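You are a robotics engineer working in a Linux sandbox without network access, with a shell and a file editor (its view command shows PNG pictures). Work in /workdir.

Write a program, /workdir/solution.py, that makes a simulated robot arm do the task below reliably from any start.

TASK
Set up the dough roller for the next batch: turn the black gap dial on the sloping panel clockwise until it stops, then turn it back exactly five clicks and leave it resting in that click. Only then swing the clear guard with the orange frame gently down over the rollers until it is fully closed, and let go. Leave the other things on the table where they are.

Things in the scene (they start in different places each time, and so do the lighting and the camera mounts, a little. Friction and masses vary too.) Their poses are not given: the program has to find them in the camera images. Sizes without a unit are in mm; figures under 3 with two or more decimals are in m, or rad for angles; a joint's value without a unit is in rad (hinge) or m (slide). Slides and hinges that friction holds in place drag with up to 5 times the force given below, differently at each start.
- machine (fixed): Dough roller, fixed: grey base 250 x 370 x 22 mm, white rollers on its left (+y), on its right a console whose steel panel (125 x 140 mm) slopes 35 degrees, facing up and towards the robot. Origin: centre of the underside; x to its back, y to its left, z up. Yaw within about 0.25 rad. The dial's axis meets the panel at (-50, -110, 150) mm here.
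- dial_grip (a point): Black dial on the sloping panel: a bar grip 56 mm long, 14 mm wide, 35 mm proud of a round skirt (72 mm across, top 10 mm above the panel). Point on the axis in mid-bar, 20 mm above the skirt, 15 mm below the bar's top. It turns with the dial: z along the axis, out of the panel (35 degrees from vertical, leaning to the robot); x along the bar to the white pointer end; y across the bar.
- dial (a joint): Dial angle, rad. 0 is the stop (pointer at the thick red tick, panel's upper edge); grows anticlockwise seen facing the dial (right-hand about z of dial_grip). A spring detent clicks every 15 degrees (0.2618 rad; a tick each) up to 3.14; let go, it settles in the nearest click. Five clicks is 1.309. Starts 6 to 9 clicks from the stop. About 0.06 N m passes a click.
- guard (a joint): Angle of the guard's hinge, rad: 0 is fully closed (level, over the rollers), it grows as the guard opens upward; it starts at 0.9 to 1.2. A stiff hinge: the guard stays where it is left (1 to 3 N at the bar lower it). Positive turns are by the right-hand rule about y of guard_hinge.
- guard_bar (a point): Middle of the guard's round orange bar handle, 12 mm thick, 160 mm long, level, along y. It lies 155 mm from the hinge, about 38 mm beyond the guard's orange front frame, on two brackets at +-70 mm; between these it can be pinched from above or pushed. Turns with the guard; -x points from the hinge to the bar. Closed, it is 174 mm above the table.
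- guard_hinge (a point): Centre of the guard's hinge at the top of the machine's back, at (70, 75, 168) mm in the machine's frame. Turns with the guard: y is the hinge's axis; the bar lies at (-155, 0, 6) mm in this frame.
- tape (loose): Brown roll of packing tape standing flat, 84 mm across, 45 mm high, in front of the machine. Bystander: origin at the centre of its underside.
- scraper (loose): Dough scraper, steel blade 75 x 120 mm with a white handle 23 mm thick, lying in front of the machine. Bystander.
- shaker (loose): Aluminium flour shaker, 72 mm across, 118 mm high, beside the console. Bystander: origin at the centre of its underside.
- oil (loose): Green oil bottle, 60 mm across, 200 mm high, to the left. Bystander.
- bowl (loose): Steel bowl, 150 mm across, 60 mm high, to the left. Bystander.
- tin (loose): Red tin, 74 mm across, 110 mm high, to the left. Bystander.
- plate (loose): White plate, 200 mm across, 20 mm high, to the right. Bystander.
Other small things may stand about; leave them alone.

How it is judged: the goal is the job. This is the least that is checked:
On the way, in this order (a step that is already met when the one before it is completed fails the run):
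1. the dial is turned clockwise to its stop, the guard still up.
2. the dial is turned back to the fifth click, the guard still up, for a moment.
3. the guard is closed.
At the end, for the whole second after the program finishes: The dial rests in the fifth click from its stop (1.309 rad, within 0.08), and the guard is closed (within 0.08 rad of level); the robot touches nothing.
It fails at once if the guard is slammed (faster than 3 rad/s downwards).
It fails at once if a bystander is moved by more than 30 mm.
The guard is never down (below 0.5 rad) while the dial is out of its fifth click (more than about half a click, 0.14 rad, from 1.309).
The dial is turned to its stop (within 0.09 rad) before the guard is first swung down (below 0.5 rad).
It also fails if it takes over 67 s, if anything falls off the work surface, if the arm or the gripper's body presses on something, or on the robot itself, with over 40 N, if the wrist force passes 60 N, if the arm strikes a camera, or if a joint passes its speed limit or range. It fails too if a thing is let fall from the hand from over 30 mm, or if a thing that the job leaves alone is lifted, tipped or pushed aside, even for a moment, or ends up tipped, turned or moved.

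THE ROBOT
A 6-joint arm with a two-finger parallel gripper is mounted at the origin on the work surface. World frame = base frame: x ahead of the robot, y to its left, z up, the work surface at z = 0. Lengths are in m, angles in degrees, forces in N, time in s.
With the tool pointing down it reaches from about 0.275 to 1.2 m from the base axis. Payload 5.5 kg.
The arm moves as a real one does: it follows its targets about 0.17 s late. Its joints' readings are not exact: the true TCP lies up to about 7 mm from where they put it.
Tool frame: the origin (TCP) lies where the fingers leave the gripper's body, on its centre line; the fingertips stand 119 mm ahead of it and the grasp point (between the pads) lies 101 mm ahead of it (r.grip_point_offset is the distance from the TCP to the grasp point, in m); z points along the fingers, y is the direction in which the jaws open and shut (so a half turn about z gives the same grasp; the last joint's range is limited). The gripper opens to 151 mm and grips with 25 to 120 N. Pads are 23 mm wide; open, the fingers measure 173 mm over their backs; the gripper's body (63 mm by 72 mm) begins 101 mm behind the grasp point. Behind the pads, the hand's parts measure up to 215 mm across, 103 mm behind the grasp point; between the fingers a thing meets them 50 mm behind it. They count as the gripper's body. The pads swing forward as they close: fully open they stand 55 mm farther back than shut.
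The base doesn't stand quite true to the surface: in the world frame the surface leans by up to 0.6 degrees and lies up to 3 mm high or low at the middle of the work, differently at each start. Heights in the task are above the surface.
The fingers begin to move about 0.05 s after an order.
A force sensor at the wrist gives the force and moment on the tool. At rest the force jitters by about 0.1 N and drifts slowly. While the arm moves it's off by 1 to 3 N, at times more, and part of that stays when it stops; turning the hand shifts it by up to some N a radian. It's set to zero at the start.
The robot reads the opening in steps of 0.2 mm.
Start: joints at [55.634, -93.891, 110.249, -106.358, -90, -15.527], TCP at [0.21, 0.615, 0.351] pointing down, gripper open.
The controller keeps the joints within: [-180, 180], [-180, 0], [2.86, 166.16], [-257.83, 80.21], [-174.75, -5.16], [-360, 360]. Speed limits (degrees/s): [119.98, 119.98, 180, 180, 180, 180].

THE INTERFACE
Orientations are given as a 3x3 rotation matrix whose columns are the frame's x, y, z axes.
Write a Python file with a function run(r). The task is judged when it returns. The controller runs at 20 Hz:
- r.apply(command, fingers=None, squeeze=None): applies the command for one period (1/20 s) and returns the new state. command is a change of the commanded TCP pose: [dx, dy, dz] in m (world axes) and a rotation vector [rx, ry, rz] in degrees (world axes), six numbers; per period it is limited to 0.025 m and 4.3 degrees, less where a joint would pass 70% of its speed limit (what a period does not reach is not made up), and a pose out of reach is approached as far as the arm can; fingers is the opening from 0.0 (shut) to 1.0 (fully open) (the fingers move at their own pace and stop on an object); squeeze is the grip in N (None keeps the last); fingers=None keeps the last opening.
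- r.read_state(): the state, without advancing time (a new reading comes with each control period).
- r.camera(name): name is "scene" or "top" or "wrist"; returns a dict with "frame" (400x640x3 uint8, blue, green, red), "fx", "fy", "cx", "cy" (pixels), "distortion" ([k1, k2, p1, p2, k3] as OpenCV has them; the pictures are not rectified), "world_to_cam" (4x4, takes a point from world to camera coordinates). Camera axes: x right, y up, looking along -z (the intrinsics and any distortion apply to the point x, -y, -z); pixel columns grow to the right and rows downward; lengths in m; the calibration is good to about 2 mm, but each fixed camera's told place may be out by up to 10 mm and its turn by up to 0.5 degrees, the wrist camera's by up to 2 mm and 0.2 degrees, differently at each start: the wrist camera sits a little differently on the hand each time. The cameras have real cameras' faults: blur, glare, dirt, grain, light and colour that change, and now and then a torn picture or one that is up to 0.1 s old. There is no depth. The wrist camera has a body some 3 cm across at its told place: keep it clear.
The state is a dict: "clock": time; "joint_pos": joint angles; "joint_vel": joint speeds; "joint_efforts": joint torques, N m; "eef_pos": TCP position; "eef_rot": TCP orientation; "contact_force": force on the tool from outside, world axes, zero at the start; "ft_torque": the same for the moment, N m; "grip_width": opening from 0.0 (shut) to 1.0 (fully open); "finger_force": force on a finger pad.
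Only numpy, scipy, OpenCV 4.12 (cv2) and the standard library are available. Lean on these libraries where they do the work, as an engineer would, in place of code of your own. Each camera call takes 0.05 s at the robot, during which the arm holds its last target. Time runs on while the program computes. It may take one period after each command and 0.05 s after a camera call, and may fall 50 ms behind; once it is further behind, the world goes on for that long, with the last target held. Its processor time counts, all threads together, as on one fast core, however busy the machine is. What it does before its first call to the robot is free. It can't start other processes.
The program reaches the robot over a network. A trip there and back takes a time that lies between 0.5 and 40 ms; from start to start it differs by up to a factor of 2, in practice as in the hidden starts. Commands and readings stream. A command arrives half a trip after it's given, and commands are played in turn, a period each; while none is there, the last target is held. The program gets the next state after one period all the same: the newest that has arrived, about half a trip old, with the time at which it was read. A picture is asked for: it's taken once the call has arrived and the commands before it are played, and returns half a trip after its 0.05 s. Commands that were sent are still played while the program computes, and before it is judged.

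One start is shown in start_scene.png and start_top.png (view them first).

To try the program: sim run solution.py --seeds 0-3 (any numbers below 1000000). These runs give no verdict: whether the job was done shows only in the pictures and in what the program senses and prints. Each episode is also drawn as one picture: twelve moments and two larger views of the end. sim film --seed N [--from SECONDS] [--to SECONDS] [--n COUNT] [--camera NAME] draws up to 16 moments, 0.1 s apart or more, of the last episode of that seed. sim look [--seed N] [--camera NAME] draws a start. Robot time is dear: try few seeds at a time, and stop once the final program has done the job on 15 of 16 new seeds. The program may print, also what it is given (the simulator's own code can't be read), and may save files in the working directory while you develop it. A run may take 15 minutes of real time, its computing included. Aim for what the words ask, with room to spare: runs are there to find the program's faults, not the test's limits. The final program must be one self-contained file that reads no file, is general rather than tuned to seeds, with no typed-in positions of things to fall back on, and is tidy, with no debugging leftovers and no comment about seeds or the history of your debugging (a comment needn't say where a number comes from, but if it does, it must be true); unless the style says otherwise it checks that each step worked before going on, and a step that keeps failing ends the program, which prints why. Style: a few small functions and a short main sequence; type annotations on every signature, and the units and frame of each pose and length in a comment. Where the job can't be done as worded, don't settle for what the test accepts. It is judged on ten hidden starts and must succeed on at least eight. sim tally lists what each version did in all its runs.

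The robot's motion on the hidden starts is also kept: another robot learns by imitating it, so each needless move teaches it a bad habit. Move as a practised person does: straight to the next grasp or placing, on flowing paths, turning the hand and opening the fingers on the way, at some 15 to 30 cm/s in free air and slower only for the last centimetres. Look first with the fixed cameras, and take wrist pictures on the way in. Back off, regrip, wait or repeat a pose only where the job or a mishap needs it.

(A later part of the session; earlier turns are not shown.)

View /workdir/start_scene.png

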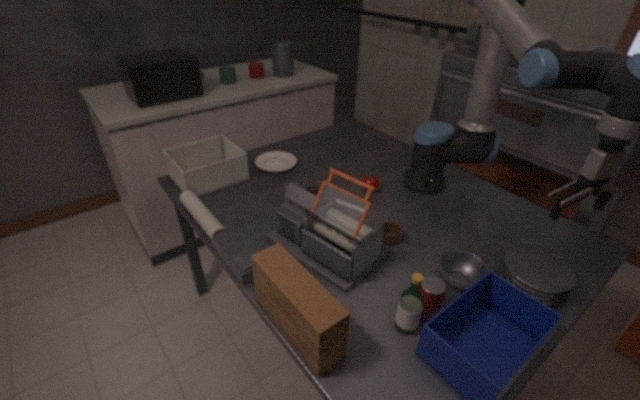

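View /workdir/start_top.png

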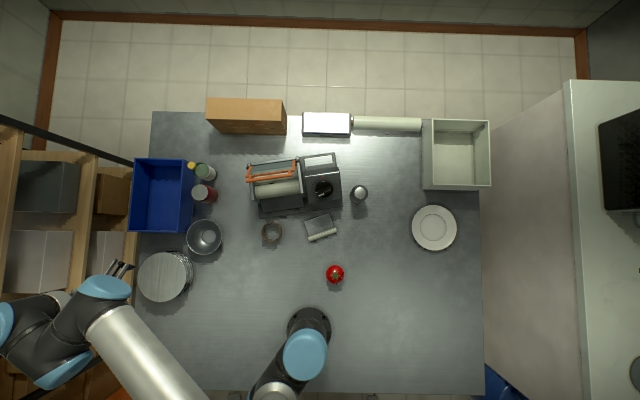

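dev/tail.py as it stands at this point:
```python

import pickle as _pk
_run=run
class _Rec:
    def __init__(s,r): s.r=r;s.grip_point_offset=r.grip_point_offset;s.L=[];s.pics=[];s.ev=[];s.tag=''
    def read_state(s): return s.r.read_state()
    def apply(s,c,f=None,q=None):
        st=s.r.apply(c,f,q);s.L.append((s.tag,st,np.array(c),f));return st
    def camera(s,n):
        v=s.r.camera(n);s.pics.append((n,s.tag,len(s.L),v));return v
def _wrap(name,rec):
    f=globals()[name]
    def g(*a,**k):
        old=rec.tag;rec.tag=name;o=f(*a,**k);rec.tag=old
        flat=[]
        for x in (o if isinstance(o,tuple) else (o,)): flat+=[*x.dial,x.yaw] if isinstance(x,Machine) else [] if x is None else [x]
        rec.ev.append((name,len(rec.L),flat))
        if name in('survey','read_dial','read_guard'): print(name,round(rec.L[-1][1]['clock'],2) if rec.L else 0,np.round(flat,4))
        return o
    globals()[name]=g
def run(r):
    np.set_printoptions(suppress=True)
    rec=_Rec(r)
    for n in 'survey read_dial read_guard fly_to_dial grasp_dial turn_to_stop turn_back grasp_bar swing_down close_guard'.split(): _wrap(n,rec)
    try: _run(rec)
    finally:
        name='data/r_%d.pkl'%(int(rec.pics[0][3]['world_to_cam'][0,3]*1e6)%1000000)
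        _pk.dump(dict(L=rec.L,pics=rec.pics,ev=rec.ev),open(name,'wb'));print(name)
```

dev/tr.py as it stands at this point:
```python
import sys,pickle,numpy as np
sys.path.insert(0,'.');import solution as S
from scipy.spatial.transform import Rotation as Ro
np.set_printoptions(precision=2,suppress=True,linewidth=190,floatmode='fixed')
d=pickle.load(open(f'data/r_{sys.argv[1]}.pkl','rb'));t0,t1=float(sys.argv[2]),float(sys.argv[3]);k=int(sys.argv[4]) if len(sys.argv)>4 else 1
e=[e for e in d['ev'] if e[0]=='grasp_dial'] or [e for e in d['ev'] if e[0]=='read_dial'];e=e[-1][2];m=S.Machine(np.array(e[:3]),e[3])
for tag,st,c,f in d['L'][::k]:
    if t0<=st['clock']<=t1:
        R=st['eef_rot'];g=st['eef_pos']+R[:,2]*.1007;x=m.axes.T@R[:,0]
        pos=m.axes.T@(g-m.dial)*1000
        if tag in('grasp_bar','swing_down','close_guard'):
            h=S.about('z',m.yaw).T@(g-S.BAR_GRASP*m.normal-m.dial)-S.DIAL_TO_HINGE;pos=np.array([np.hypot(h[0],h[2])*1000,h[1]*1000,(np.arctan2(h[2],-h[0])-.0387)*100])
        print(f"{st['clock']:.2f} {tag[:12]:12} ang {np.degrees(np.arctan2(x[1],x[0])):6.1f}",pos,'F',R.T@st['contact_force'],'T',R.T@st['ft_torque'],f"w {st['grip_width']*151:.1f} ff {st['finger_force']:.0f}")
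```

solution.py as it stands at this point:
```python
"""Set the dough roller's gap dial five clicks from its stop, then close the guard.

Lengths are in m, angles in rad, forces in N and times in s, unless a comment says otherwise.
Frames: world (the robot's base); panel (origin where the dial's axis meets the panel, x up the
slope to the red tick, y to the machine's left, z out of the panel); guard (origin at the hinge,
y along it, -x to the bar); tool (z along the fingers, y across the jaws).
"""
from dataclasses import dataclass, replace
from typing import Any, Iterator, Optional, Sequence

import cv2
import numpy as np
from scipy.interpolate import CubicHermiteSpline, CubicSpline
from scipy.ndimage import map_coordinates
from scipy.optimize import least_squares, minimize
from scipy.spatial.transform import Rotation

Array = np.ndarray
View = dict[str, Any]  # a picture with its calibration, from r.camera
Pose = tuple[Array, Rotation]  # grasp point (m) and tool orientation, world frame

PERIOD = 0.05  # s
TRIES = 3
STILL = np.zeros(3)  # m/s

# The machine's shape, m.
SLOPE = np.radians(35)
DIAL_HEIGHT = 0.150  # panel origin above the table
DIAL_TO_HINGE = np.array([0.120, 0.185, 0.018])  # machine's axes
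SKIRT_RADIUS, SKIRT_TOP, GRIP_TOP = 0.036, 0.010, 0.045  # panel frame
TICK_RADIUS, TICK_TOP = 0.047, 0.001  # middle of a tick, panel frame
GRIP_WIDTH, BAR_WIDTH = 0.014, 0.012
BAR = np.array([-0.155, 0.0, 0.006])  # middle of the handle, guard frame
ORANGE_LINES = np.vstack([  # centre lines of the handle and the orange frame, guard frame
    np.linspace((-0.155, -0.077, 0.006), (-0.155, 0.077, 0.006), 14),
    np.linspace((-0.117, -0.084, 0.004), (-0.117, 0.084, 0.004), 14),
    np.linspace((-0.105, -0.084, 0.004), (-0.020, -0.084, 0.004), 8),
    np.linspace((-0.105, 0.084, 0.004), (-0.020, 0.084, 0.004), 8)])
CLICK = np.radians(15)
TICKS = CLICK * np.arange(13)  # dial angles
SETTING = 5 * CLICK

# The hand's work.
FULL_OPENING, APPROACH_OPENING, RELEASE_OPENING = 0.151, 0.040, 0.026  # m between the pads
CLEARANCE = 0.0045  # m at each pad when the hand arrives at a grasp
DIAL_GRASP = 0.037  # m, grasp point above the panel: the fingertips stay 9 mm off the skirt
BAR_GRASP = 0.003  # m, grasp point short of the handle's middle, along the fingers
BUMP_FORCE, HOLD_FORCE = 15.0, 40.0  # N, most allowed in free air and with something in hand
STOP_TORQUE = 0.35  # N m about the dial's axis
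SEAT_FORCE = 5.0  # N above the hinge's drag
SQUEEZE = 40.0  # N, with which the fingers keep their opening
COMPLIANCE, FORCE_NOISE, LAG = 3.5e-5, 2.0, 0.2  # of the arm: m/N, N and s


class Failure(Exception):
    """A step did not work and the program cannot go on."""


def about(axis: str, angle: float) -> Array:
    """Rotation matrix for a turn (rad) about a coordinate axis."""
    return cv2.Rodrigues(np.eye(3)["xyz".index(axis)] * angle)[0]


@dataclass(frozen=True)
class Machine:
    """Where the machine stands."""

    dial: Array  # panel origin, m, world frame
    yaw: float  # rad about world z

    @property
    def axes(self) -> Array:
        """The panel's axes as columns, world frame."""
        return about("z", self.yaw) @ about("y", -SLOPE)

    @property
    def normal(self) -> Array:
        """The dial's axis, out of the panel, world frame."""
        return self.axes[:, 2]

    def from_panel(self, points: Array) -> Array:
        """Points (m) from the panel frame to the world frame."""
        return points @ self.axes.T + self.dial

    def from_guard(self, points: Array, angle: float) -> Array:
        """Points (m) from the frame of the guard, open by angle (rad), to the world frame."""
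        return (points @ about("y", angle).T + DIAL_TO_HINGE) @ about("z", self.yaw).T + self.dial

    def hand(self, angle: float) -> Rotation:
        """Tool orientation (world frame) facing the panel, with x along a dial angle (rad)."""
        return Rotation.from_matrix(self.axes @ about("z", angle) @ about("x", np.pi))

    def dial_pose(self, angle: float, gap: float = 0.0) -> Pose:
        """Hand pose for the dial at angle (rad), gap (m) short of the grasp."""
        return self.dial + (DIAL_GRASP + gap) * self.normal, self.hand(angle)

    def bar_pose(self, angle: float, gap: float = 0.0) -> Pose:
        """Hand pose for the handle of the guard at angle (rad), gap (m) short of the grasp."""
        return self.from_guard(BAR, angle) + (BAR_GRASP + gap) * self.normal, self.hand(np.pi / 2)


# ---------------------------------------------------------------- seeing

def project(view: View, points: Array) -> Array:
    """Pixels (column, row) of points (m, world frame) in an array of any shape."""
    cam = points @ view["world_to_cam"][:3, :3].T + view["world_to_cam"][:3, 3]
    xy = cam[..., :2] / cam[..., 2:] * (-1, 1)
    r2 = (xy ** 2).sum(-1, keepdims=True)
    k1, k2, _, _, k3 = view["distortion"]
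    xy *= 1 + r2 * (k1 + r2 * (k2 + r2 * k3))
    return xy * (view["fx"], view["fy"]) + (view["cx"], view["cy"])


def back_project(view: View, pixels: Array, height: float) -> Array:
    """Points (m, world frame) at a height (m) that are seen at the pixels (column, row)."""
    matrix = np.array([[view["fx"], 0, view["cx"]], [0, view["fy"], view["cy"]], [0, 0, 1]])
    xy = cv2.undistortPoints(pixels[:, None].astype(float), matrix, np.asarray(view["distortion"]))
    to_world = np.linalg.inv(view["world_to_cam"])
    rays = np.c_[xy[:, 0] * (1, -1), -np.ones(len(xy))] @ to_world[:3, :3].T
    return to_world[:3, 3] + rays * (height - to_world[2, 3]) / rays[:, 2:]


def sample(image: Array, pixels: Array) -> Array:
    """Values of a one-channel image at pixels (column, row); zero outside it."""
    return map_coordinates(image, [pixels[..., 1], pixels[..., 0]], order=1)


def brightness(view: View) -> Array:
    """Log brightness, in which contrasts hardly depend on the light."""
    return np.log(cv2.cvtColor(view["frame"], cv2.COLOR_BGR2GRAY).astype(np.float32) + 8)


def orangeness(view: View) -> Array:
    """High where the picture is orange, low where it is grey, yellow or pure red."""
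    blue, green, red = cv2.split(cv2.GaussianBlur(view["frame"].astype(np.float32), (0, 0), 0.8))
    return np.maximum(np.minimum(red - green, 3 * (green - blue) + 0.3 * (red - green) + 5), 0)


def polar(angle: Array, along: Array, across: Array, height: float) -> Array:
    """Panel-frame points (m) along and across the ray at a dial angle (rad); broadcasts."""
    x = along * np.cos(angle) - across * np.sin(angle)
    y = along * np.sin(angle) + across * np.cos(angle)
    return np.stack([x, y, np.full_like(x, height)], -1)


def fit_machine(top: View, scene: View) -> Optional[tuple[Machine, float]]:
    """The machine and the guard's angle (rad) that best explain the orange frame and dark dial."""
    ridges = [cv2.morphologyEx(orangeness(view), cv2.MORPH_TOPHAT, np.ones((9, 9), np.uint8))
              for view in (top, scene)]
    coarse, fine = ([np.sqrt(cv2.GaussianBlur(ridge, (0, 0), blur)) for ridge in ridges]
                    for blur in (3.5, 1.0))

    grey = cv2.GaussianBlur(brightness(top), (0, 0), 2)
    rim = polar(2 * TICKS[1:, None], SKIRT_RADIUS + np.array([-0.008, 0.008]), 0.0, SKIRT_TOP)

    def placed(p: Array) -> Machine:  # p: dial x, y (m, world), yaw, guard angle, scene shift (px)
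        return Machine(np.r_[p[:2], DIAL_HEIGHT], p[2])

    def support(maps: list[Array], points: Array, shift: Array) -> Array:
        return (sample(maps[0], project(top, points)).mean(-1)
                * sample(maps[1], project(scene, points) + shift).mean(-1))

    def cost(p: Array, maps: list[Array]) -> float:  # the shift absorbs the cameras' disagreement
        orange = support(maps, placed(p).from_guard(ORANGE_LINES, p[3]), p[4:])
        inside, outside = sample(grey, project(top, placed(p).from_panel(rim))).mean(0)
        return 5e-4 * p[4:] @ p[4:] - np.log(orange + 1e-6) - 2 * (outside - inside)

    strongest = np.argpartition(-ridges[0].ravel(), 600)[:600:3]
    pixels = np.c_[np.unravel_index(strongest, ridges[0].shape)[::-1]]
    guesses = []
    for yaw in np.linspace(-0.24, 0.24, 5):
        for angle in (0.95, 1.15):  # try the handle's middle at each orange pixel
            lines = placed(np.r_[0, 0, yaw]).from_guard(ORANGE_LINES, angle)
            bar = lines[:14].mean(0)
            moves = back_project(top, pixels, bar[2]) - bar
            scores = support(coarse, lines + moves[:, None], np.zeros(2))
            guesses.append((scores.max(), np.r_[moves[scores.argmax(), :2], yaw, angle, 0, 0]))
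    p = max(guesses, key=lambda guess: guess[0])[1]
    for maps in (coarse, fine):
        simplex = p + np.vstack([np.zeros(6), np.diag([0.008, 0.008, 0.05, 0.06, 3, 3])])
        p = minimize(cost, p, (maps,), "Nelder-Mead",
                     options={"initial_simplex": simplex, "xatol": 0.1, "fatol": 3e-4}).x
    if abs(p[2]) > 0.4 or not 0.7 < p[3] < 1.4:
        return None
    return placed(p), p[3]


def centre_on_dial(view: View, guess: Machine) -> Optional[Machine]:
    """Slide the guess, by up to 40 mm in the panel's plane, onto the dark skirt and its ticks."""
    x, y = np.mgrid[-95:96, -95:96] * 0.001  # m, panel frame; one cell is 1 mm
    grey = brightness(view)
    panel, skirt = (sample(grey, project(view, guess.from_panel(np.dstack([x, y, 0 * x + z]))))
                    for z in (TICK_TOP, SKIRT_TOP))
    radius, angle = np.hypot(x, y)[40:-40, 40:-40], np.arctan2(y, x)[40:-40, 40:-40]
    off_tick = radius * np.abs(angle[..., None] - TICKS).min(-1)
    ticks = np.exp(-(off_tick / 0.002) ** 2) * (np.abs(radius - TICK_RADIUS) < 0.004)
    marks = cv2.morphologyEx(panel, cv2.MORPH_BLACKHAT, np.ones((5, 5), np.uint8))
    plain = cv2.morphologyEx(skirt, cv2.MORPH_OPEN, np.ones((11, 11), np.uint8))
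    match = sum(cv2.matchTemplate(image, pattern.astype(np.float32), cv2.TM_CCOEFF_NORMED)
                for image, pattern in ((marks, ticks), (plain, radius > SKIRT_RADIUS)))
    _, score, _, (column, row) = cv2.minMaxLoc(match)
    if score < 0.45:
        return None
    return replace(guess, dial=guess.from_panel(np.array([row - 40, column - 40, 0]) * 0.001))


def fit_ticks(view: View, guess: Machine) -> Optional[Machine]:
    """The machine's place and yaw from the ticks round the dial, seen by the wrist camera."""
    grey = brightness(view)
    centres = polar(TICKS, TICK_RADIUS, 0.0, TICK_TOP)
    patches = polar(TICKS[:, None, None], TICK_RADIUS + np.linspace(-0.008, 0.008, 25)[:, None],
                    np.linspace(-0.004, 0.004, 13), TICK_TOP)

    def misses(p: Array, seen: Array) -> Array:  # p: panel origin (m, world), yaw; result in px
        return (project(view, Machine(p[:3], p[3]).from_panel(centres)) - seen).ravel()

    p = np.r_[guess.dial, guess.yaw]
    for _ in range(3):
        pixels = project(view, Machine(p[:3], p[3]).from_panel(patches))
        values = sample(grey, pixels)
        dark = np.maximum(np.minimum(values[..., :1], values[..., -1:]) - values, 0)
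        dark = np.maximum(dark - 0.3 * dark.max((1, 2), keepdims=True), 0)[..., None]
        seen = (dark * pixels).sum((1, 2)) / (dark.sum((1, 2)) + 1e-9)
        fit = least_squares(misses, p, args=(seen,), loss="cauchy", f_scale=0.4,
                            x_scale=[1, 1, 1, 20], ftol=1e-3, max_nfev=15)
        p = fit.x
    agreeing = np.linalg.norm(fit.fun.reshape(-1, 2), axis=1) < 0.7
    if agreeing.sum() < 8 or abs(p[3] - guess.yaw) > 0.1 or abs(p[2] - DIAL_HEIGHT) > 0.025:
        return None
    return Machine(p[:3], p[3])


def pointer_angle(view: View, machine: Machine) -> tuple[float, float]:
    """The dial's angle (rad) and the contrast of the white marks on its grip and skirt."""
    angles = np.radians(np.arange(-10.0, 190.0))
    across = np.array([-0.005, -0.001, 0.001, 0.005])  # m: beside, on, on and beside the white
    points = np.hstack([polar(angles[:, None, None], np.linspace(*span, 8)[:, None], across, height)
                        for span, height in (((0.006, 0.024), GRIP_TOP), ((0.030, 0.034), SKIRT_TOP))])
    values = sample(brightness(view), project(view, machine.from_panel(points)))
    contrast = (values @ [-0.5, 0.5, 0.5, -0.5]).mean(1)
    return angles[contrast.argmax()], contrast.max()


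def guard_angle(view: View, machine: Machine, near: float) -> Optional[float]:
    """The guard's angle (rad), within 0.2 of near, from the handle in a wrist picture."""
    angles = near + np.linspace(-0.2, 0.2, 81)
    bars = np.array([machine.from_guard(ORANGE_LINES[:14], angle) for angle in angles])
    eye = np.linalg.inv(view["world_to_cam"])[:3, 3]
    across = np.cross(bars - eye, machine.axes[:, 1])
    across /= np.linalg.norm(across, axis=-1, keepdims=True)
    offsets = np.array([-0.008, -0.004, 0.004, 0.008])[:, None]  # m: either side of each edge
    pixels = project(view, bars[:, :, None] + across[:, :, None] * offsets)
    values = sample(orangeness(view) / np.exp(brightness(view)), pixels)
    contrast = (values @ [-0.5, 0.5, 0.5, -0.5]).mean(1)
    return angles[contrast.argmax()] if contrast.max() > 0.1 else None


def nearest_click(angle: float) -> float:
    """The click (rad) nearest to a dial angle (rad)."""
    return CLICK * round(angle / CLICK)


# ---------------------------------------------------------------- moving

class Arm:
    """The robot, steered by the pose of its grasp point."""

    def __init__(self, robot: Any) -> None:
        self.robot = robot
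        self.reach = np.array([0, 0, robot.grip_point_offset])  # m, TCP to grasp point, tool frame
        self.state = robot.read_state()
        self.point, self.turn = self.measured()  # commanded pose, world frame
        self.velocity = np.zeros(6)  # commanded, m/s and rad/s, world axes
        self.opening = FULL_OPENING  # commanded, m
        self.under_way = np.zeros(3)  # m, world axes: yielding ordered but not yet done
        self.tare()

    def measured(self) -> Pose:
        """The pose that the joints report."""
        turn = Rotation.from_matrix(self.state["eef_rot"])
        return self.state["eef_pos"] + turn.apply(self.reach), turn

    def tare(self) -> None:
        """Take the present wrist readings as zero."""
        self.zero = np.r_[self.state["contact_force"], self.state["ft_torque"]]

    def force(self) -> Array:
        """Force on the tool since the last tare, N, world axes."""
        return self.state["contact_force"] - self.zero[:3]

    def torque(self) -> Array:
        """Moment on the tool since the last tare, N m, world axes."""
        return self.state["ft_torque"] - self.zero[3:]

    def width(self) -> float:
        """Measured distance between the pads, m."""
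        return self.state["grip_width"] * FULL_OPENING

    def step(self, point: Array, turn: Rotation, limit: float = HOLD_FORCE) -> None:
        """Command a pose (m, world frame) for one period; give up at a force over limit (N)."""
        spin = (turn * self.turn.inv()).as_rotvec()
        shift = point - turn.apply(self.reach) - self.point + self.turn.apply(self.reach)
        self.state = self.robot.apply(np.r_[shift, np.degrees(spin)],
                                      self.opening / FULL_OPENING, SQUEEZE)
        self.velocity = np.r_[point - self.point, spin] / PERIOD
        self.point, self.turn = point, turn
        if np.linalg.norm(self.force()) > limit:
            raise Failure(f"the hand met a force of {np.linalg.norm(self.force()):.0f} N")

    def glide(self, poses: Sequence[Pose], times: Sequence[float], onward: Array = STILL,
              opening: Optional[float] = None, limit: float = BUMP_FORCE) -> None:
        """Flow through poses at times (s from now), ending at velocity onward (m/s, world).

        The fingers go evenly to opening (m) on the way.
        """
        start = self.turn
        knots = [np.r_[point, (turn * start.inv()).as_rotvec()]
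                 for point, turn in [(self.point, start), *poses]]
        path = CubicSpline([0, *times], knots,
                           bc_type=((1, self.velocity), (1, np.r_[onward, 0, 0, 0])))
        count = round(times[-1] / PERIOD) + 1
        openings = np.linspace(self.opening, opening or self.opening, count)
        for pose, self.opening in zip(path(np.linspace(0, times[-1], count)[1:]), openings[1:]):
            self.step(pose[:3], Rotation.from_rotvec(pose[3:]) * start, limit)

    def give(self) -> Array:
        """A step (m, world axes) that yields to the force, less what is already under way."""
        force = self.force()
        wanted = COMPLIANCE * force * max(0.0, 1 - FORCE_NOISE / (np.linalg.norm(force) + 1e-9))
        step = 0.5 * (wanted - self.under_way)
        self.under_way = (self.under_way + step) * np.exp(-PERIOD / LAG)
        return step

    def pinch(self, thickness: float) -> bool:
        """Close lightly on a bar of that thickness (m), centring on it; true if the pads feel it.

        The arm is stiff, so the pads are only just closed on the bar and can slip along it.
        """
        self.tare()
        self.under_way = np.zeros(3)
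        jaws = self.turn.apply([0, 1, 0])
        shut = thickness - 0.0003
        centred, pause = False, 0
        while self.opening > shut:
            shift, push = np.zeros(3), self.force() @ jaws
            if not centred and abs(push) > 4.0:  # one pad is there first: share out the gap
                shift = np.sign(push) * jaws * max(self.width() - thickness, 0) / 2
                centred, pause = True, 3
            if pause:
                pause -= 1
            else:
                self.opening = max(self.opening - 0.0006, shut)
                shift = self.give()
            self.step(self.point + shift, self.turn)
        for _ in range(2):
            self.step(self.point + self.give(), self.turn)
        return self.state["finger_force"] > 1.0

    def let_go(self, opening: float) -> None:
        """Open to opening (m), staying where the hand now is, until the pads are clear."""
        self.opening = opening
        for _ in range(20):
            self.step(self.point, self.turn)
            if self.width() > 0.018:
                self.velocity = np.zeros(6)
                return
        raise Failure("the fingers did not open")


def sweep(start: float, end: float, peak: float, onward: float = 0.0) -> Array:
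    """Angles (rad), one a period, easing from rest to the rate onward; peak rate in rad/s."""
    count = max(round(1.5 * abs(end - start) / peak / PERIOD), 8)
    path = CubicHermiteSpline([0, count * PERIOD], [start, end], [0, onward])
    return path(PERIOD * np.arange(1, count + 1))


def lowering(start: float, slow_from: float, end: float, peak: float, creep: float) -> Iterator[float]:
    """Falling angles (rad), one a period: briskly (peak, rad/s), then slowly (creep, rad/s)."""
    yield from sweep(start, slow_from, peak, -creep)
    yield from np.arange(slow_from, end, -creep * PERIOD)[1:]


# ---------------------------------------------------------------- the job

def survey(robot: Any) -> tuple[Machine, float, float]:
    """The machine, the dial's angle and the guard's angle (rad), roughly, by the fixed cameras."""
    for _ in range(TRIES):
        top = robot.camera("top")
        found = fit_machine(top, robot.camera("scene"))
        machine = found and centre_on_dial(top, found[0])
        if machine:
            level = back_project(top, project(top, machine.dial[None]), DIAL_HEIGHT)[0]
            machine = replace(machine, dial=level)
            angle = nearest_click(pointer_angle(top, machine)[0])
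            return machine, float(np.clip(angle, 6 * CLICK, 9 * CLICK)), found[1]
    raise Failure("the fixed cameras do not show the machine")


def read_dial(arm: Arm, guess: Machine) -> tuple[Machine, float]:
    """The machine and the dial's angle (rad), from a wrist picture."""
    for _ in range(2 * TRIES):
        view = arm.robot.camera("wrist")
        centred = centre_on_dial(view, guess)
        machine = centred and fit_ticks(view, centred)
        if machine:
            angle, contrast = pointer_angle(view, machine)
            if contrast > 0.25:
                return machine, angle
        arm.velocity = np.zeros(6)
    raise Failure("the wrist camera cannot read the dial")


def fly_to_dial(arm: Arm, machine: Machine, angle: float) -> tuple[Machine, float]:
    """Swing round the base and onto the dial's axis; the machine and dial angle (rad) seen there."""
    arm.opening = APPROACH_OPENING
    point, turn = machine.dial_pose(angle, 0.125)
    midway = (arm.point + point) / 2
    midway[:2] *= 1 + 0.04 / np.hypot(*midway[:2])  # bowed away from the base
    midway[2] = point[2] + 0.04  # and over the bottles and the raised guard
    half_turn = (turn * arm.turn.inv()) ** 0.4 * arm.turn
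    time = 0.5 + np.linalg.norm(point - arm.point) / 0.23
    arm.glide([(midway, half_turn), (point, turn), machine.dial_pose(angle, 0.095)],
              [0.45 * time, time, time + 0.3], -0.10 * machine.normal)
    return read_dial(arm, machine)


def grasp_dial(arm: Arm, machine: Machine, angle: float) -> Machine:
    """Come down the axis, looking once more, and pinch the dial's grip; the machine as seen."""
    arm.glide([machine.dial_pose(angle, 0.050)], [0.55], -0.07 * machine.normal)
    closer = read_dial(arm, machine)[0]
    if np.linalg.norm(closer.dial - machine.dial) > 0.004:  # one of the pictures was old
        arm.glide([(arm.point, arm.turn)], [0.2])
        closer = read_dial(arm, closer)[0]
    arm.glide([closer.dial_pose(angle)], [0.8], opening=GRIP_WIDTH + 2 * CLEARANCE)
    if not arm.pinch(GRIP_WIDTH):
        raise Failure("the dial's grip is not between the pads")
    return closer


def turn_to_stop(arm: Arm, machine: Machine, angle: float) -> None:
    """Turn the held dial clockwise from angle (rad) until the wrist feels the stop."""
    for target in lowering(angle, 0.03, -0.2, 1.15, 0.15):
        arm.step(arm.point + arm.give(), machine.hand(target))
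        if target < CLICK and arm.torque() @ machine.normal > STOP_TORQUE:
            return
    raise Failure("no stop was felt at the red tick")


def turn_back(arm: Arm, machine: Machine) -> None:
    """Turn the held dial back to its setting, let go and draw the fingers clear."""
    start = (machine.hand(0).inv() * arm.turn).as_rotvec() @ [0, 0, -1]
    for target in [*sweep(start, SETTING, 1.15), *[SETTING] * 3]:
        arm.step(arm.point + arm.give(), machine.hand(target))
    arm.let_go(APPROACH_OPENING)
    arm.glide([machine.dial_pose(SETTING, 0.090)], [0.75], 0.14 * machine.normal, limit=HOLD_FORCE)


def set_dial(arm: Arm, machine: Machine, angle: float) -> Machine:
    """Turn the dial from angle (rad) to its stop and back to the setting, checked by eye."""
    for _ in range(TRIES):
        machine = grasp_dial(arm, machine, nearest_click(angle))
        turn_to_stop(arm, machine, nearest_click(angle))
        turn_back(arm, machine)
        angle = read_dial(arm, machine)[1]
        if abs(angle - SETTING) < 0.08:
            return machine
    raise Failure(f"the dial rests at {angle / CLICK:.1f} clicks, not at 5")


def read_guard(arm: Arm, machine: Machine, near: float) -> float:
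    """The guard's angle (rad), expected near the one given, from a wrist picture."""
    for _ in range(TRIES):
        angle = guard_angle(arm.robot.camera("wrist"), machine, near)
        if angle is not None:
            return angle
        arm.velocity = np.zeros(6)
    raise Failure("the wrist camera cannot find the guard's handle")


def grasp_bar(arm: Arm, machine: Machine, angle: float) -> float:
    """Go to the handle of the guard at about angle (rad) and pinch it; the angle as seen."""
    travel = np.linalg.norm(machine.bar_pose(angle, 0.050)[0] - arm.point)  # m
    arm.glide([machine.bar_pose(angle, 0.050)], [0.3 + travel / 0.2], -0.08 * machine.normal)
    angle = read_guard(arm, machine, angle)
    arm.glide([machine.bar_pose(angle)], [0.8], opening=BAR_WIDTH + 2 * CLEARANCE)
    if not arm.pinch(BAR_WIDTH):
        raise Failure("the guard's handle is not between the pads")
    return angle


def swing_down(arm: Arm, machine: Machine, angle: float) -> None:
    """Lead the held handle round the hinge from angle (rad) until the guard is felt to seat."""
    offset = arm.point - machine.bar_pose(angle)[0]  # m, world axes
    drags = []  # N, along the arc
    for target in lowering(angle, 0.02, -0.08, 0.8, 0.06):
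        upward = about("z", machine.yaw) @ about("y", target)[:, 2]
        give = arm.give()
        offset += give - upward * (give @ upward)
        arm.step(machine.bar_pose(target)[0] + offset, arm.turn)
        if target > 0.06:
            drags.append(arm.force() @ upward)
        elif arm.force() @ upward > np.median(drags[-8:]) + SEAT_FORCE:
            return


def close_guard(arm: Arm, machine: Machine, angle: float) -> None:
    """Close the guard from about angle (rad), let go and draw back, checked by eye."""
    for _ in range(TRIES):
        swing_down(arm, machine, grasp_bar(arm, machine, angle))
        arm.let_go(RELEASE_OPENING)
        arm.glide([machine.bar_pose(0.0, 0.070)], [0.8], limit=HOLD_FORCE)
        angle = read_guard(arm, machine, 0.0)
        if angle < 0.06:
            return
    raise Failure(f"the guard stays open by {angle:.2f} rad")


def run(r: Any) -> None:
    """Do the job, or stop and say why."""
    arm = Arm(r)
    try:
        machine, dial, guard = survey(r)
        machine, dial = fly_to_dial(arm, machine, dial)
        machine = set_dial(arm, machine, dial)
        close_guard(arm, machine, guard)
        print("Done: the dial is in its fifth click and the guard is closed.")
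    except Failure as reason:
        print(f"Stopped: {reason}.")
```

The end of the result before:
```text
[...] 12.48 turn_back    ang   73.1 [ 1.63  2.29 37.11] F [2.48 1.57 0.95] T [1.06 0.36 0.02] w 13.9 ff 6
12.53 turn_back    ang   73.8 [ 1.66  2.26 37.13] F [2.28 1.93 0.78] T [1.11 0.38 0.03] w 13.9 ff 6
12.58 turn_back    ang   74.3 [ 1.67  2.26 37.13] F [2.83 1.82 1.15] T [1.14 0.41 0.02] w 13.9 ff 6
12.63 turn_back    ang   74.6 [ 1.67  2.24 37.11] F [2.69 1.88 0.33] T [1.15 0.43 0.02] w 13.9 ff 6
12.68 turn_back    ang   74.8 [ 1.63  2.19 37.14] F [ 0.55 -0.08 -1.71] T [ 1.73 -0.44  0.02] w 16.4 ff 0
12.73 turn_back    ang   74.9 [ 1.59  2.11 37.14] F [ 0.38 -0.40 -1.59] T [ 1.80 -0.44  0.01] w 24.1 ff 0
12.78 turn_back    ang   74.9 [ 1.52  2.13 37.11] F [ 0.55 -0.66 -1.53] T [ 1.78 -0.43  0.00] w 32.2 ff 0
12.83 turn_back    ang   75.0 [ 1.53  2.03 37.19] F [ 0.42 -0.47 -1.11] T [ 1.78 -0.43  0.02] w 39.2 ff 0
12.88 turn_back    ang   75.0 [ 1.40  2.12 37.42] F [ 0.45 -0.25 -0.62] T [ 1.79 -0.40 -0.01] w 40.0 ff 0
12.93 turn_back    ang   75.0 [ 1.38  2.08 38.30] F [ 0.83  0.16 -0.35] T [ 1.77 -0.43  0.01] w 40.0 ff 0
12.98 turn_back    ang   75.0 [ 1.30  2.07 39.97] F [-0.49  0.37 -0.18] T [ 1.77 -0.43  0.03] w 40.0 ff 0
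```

```bash
cd /workdir; python3 - <<'E'
s=open('solution.py').read()
def rep(a,b):
    global s
    assert s.count(a)==1,a
    s=s.replace(a,b)
rep("CLEARANCE = 0.0045","CLEARANCE = 0.0055")
rep("shut = thickness - 0.0003","shut = thickness - 0.0004")
rep("self.opening - 0.0006","self.opening - 0.0009")
rep('''        for _ in range(2):
            self.step(self.point + self.give(), self.turn)
        return self.state["finger_force"] > 1.0
''','''        for _ in range(8):
            self.step(self.point + self.give(), self.turn)
            if self.state["finger_force"] > 1.5 and self.width() < thickness + 0.0005:
                return True
            self.opening -= 0.0001
        return False
''')
rep("Open to opening (m), staying where the hand now is, until the pads are clear.","Open towards opening (m), and wait until the pads are clear.")
rep('''        raise Failure("the fingers did not open")
''','''        raise Failure("the fingers did not open")

    def relax(self) -> None:
        """Stop where the hand is, neither pressing on anything nor holding it."""
        self.opening = max(self.opening, RELEASE_OPENING)
        self.step(*self.measured(), limit=np.inf)
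''')
rep('''def lowering(start: float, slow_from: float, end: float, peak: float, creep: float) -> Iterator[float]:
''','''def lowering(start: float, slow_from: float, end: float, peak: float,
             creep: float) -> Iterator[float]:
''')
rep('''    points = np.hstack([polar(angles[:, None, None], np.linspace(*span, 8)[:, None], across, height)
                        for span, height in (((0.006, 0.024), GRIP_TOP), ((0.030, 0.034), SKIRT_TOP))])
''','''    marks = ((0.006, 0.024, GRIP_TOP), (0.030, 0.034, SKIRT_TOP))  # m: from, to, height
    points = np.hstack([polar(angles[:, None, None], np.linspace(a, b, 8)[:, None], across, height)
                        for a, b, height in marks])
''')
a=s.index("def grasp_dial(");b=s.index("def read_guard(")
s=s[:a]+'''def reach_dial(arm: Arm, machine: Machine, angle: float) -> Machine:
    """Come down the axis to the dial at angle (rad), looking once more; the machine as seen."""
    arm.glide([machine.dial_pose(angle, 0.050)], [0.55], -0.07 * machine.normal)
    closer = read_dial(arm, machine)[0]
    if np.linalg.norm(closer.dial - machine.dial) > 0.004:  # one of the pictures was old
        arm.glide([(arm.point, arm.turn)], [0.2])
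        closer = read_dial(arm, closer)[0]
    arm.glide([closer.dial_pose(angle)], [0.8], opening=GRIP_WIDTH + 2 * CLEARANCE)
    return closer


def turn_to_stop_and_back(arm: Arm, machine: Machine, angle: float) -> bool:
    """Turn the held dial from angle (rad) to its stop, then to the setting; true if it was felt."""
    felt = False
    for angle in lowering(angle, 0.03, -0.2, 1.15, 0.15):
        arm.step(arm.point + arm.give(), machine.hand(angle))
        if angle < CLICK / 2 and arm.torque() @ machine.normal > STOP_TORQUE:
            felt = True
            break
    for angle in [*sweep(angle, SETTING, 1.15), SETTING, SETTING, SETTING]:
        arm.step(arm.point + arm.give(), machine.hand(angle))
    return felt


def set_dial(arm: Arm, machine: Machine, angle: float) -> Machine:
    """Set the dial, now at angle (rad), and check it by eye on the way out; the machine as seen."""
    for _ in range(TRIES):
        machine = reach_dial(arm, machine, nearest_click(angle))
        held = arm.pinch(GRIP_WIDTH)
        stopped = held and turn_to_stop_and_back(arm, machine, nearest_click(angle))
        arm.let_go(APPROACH_OPENING)
        arm.glide([(machine.dial_pose(0.0, 0.090)[0], arm.turn)], [0.75], 0.14 * machine.normal)
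        angle = read_dial(arm, machine)[1]
        if stopped and abs(angle - SETTING) < 0.08:
            return machine
    raise Failure("the dial's grip is not between the pads" if not held else
                  "no stop is felt at the red tick" if not stopped else
                  f"the dial rests at {angle / CLICK:.1f} clicks, not at 5")


'''+s[b:]
a=s.index("def grasp_bar(");b=s.index("def run(")
s=s[:a]+'''def reach_bar(arm: Arm, machine: Machine, angle: float) -> float:
    """Go to the handle of the guard at about angle (rad), looking on the way; the angle as seen."""
    near = machine.bar_pose(angle, 0.050)
    arm.glide([near], [0.3 + np.linalg.norm(near[0] - arm.point) / 0.2], -0.08 * machine.normal)
    angle = read_guard(arm, machine, angle)
    arm.glide([machine.bar_pose(angle)], [0.8], opening=BAR_WIDTH + 2 * CLEARANCE)
    return angle


def swing_down(arm: Arm, machine: Machine, angle: float) -> float:
    """Lead the held handle round the hinge from angle (rad) until it seats; the angle reached."""
    offset = arm.point - machine.bar_pose(angle)[0]  # m, world axes
    drags = [0.0]  # N, along the arc
    for angle in lowering(angle, 0.02, -0.08, 0.8, 0.06):
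        upward = about("z", machine.yaw) @ about("y", angle)[:, 2]
        give = arm.give()
        offset += give - upward * (give @ upward)
        arm.step(machine.bar_pose(angle)[0] + offset, arm.turn)
        if angle > 0.06:
            drags.append(arm.force() @ upward)
        elif arm.force() @ upward > np.median(drags[-8:]) + SEAT_FORCE:
            break
    return max(angle, 0.0)


def close_guard(arm: Arm, machine: Machine, angle: float) -> None:
    """Close the guard from about angle (rad), let go, draw back and check it by eye."""
    for _ in range(TRIES):
        angle = reach_bar(arm, machine, angle)
        if arm.pinch(BAR_WIDTH):
            angle = swing_down(arm, machine, angle)
        arm.let_go(RELEASE_OPENING)
        arm.glide([(arm.point + 0.070 * machine.normal, arm.turn)], [0.8], limit=HOLD_FORCE)
        angle = read_guard(arm, machine, angle)
        if angle < 0.05:
            return
        arm.opening = APPROACH_OPENING
    raise Failure(f"the guard stays open by {angle:.2f} rad")


'''+s[b:]
rep('''        print(f"Stopped''','''        arm.relax()
        print(f"Stopped''')
rep('''    """Swing round the base and onto the dial's axis; the machine and dial angle (rad) seen there."""''','''    """Swing round the base onto the dial's axis; the machine and dial angle (rad) seen there."""''')
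open('solution.py','w').write(s)
t=open('dev/tail.py').read().replace("grasp_dial turn_to_stop turn_back grasp_bar","reach_dial set_dial turn_to_stop_and_back reach_bar")
t=t.replace("        name='data","""        sw=[s for g,s,c,f in rec.L if g=='swing_down']
        if sw: print('swing median/max N',np.round(np.percentile([np.linalg.norm(s['contact_force']) for s in sw],[50,100]),1),'finger',round(min(s['finger_force'] for s in sw),1))
        name='data""")
open('dev/tail.py','w').write(t)
t=open('dev/tr.py').read().replace("'grasp_dial'","'reach_dial'").replace("'grasp_bar'","'reach_bar'");open('dev/tr.py','w').write(t)
E
cat solution.py dev/tail.py > dev/try.py; sim run dev/try.py --seeds 5-10
```

```text
seed 5: ran (20.1 s, 0.07 s of it while the program computed)
  peaks (forces smoothed over 0.04 s; joint_speed as a share of its limit): {'wrist_N': 12.93, 'joint_speed': 0.46}
  printed:
    survey 0 [ 0.6025 -0.0638  0.15    0.2072  1.5708  0.856 ]
    read_dial 4.31 [ 0.5994 -0.059   0.1429  0.1939  1.6057]
    read_dial 4.93 [ 0.5997 -0.059   0.1425  0.1931  1.6057]
    read_dial 12.06 [ 0.5999 -0.0588  0.1429  0.1939  1.2915]
    read_guard 13.48 [0.901]
    read_guard 18.72 [0.015]
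    Done: the dial is in its fifth click and the guard is closed.
    swing median/max N [ 5.4 11.3] finger 3.5
    data/r_944080.pkl
seed 6: ran (20.63 s)
  peaks (forces smoothed over 0.04 s; joint_speed as a share of its limit): {'wrist_N': 9.49, 'joint_speed': 0.47}
  printed:
    survey 0 [ 0.587  -0.1204  0.15   -0.0445  2.3562  1.0375]
    read_dial 4.34 [ 0.5834 -0.1168  0.1479 -0.0476  2.2864]
    read_dial 4.97 [ 0.584  -0.1167  0.1474 -0.0476  2.2864]
    read_dial 13.04 [ 0.5835 -0.1155  0.1479 -0.0438  1.2915]
    read_guard 14.57 [1.0575]
    read_guard 19.24 [0.023]
    Done: the dial is in its fifth click and the guard is closed.
    swing median/max N [3.2 9.7] finger 3.3
    data/r_925668.pkl
seed 7: ran (21.72 s)
  peaks (forces smoothed over 0.04 s; joint_speed as a share of its limit): {'wrist_N': 13.05, 'joint_speed': 0.47}
  printed:
    survey 0 [ 0.6247 -0.1619  0.15    0.2451  2.0944  1.1421]
    read_dial 4.69 [ 0.622  -0.1593  0.1451  0.2317  2.0769]
    read_dial 5.33 [ 0.6218 -0.1592  0.1454  0.233   2.0769]
    read_dial 13.21 [ 0.6213 -0.1578  0.1451  0.2342  1.2915]
    read_guard 14.74 [1.1021]
    read_guard 20.32 [0.025]
    Done: the dial is in its fifth click and the guard is closed.
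    swing median/max N [ 6.5 12.4] finger 3.3
    data/r_950364.pkl
seed 8: ran (20.27 s)
  peaks (forces smoothed over 0.04 s; joint_speed as a share of its limit): {'wrist_N': 13.64, 'joint_speed': 0.46}
  printed:
    survey 0 [ 0.5966 -0.0439  0.15    0.1349  1.8326  0.9107]
    read_dial 4.14 [ 0.5926 -0.0359  0.1447  0.1569  1.8326]
    read_dial 4.78 [ 0.5928 -0.0359  0.1444  0.1578  1.8326]
    read_dial 12.31 [ 0.5922 -0.0348  0.145   0.1583  1.309 ]
    read_guard 13.78 [0.9407]
    read_guard 18.87 [0.015]
    Done: the dial is in its fifth click and the guard is closed.
    swing median/max N [ 6.4 12. ] finger 3.3
    data/r_936636.pkl
seed 9: ran (19.79 s, 0.07 s of it while the program computed)
  peaks (forces smoothed over 0.04 s; joint_speed as a share of its limit): {'wrist_N': 9.76, 'joint_speed': 0.4}
  printed:
    survey 0 [ 0.6201 -0.1424  0.15   -0.0589  1.5708  0.9488]
    read_dial 4.55 [ 0.6094 -0.1438  0.1452 -0.0402  1.5533]
    read_dial 5.17 [ 0.6099 -0.1438  0.1445 -0.0403  1.5533]
    read_dial 12.13 [ 0.6101 -0.1438  0.1446 -0.0406  1.2915]
    read_guard 13.6 [0.9538]
    read_guard 18.42 [0.025]
    Done: the dial is in its fifth click and the guard is closed.
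    swing median/max N [ 5.4 10.7] finger 3.0
    data/r_957412.pkl
seed 10: ran (20.65 s, 0.07 s of it while the program computed)
  peaks (forces smoothed over 0.04 s; joint_speed as a share of its limit): {'wrist_N': 11.57, 'joint_speed': 0.4}
  printed:
    survey 0 [ 0.597  -0.1288  0.15   -0.1677  2.0944  0.9801]
    read_dial 4.4 [ 0.5973 -0.1309  0.1433 -0.1575  2.0769]
    read_dial 5.03 [ 0.5973 -0.1306  0.1435 -0.1573  2.0595]
    read_dial 12.86 [ 0.596  -0.128   0.1439 -0.1572  1.2915]
    read_guard 14.33 [1.0001]
    read_guard 19.26 [0.02]
    Done: the dial is in its fifth click and the guard is closed.
    swing median/max N [ 6.5 10.4] finger 3.2
    data/r_998090.pkl
seed 5 drawn, picture: /workdir/pics/film_22_5.png
seed 6 drawn, picture: /workdir/pics/film_22_6.png
seed 7 drawn, picture: /workdir/pics/film_22_7.png
seed 8 drawn, picture: /workdir/pics/film_22_8.png
seed 9 drawn, picture: /workdir/pics/film_22_9.png
seed 10 drawn, picture: /workdir/pics/film_22_10.png
6 run
```

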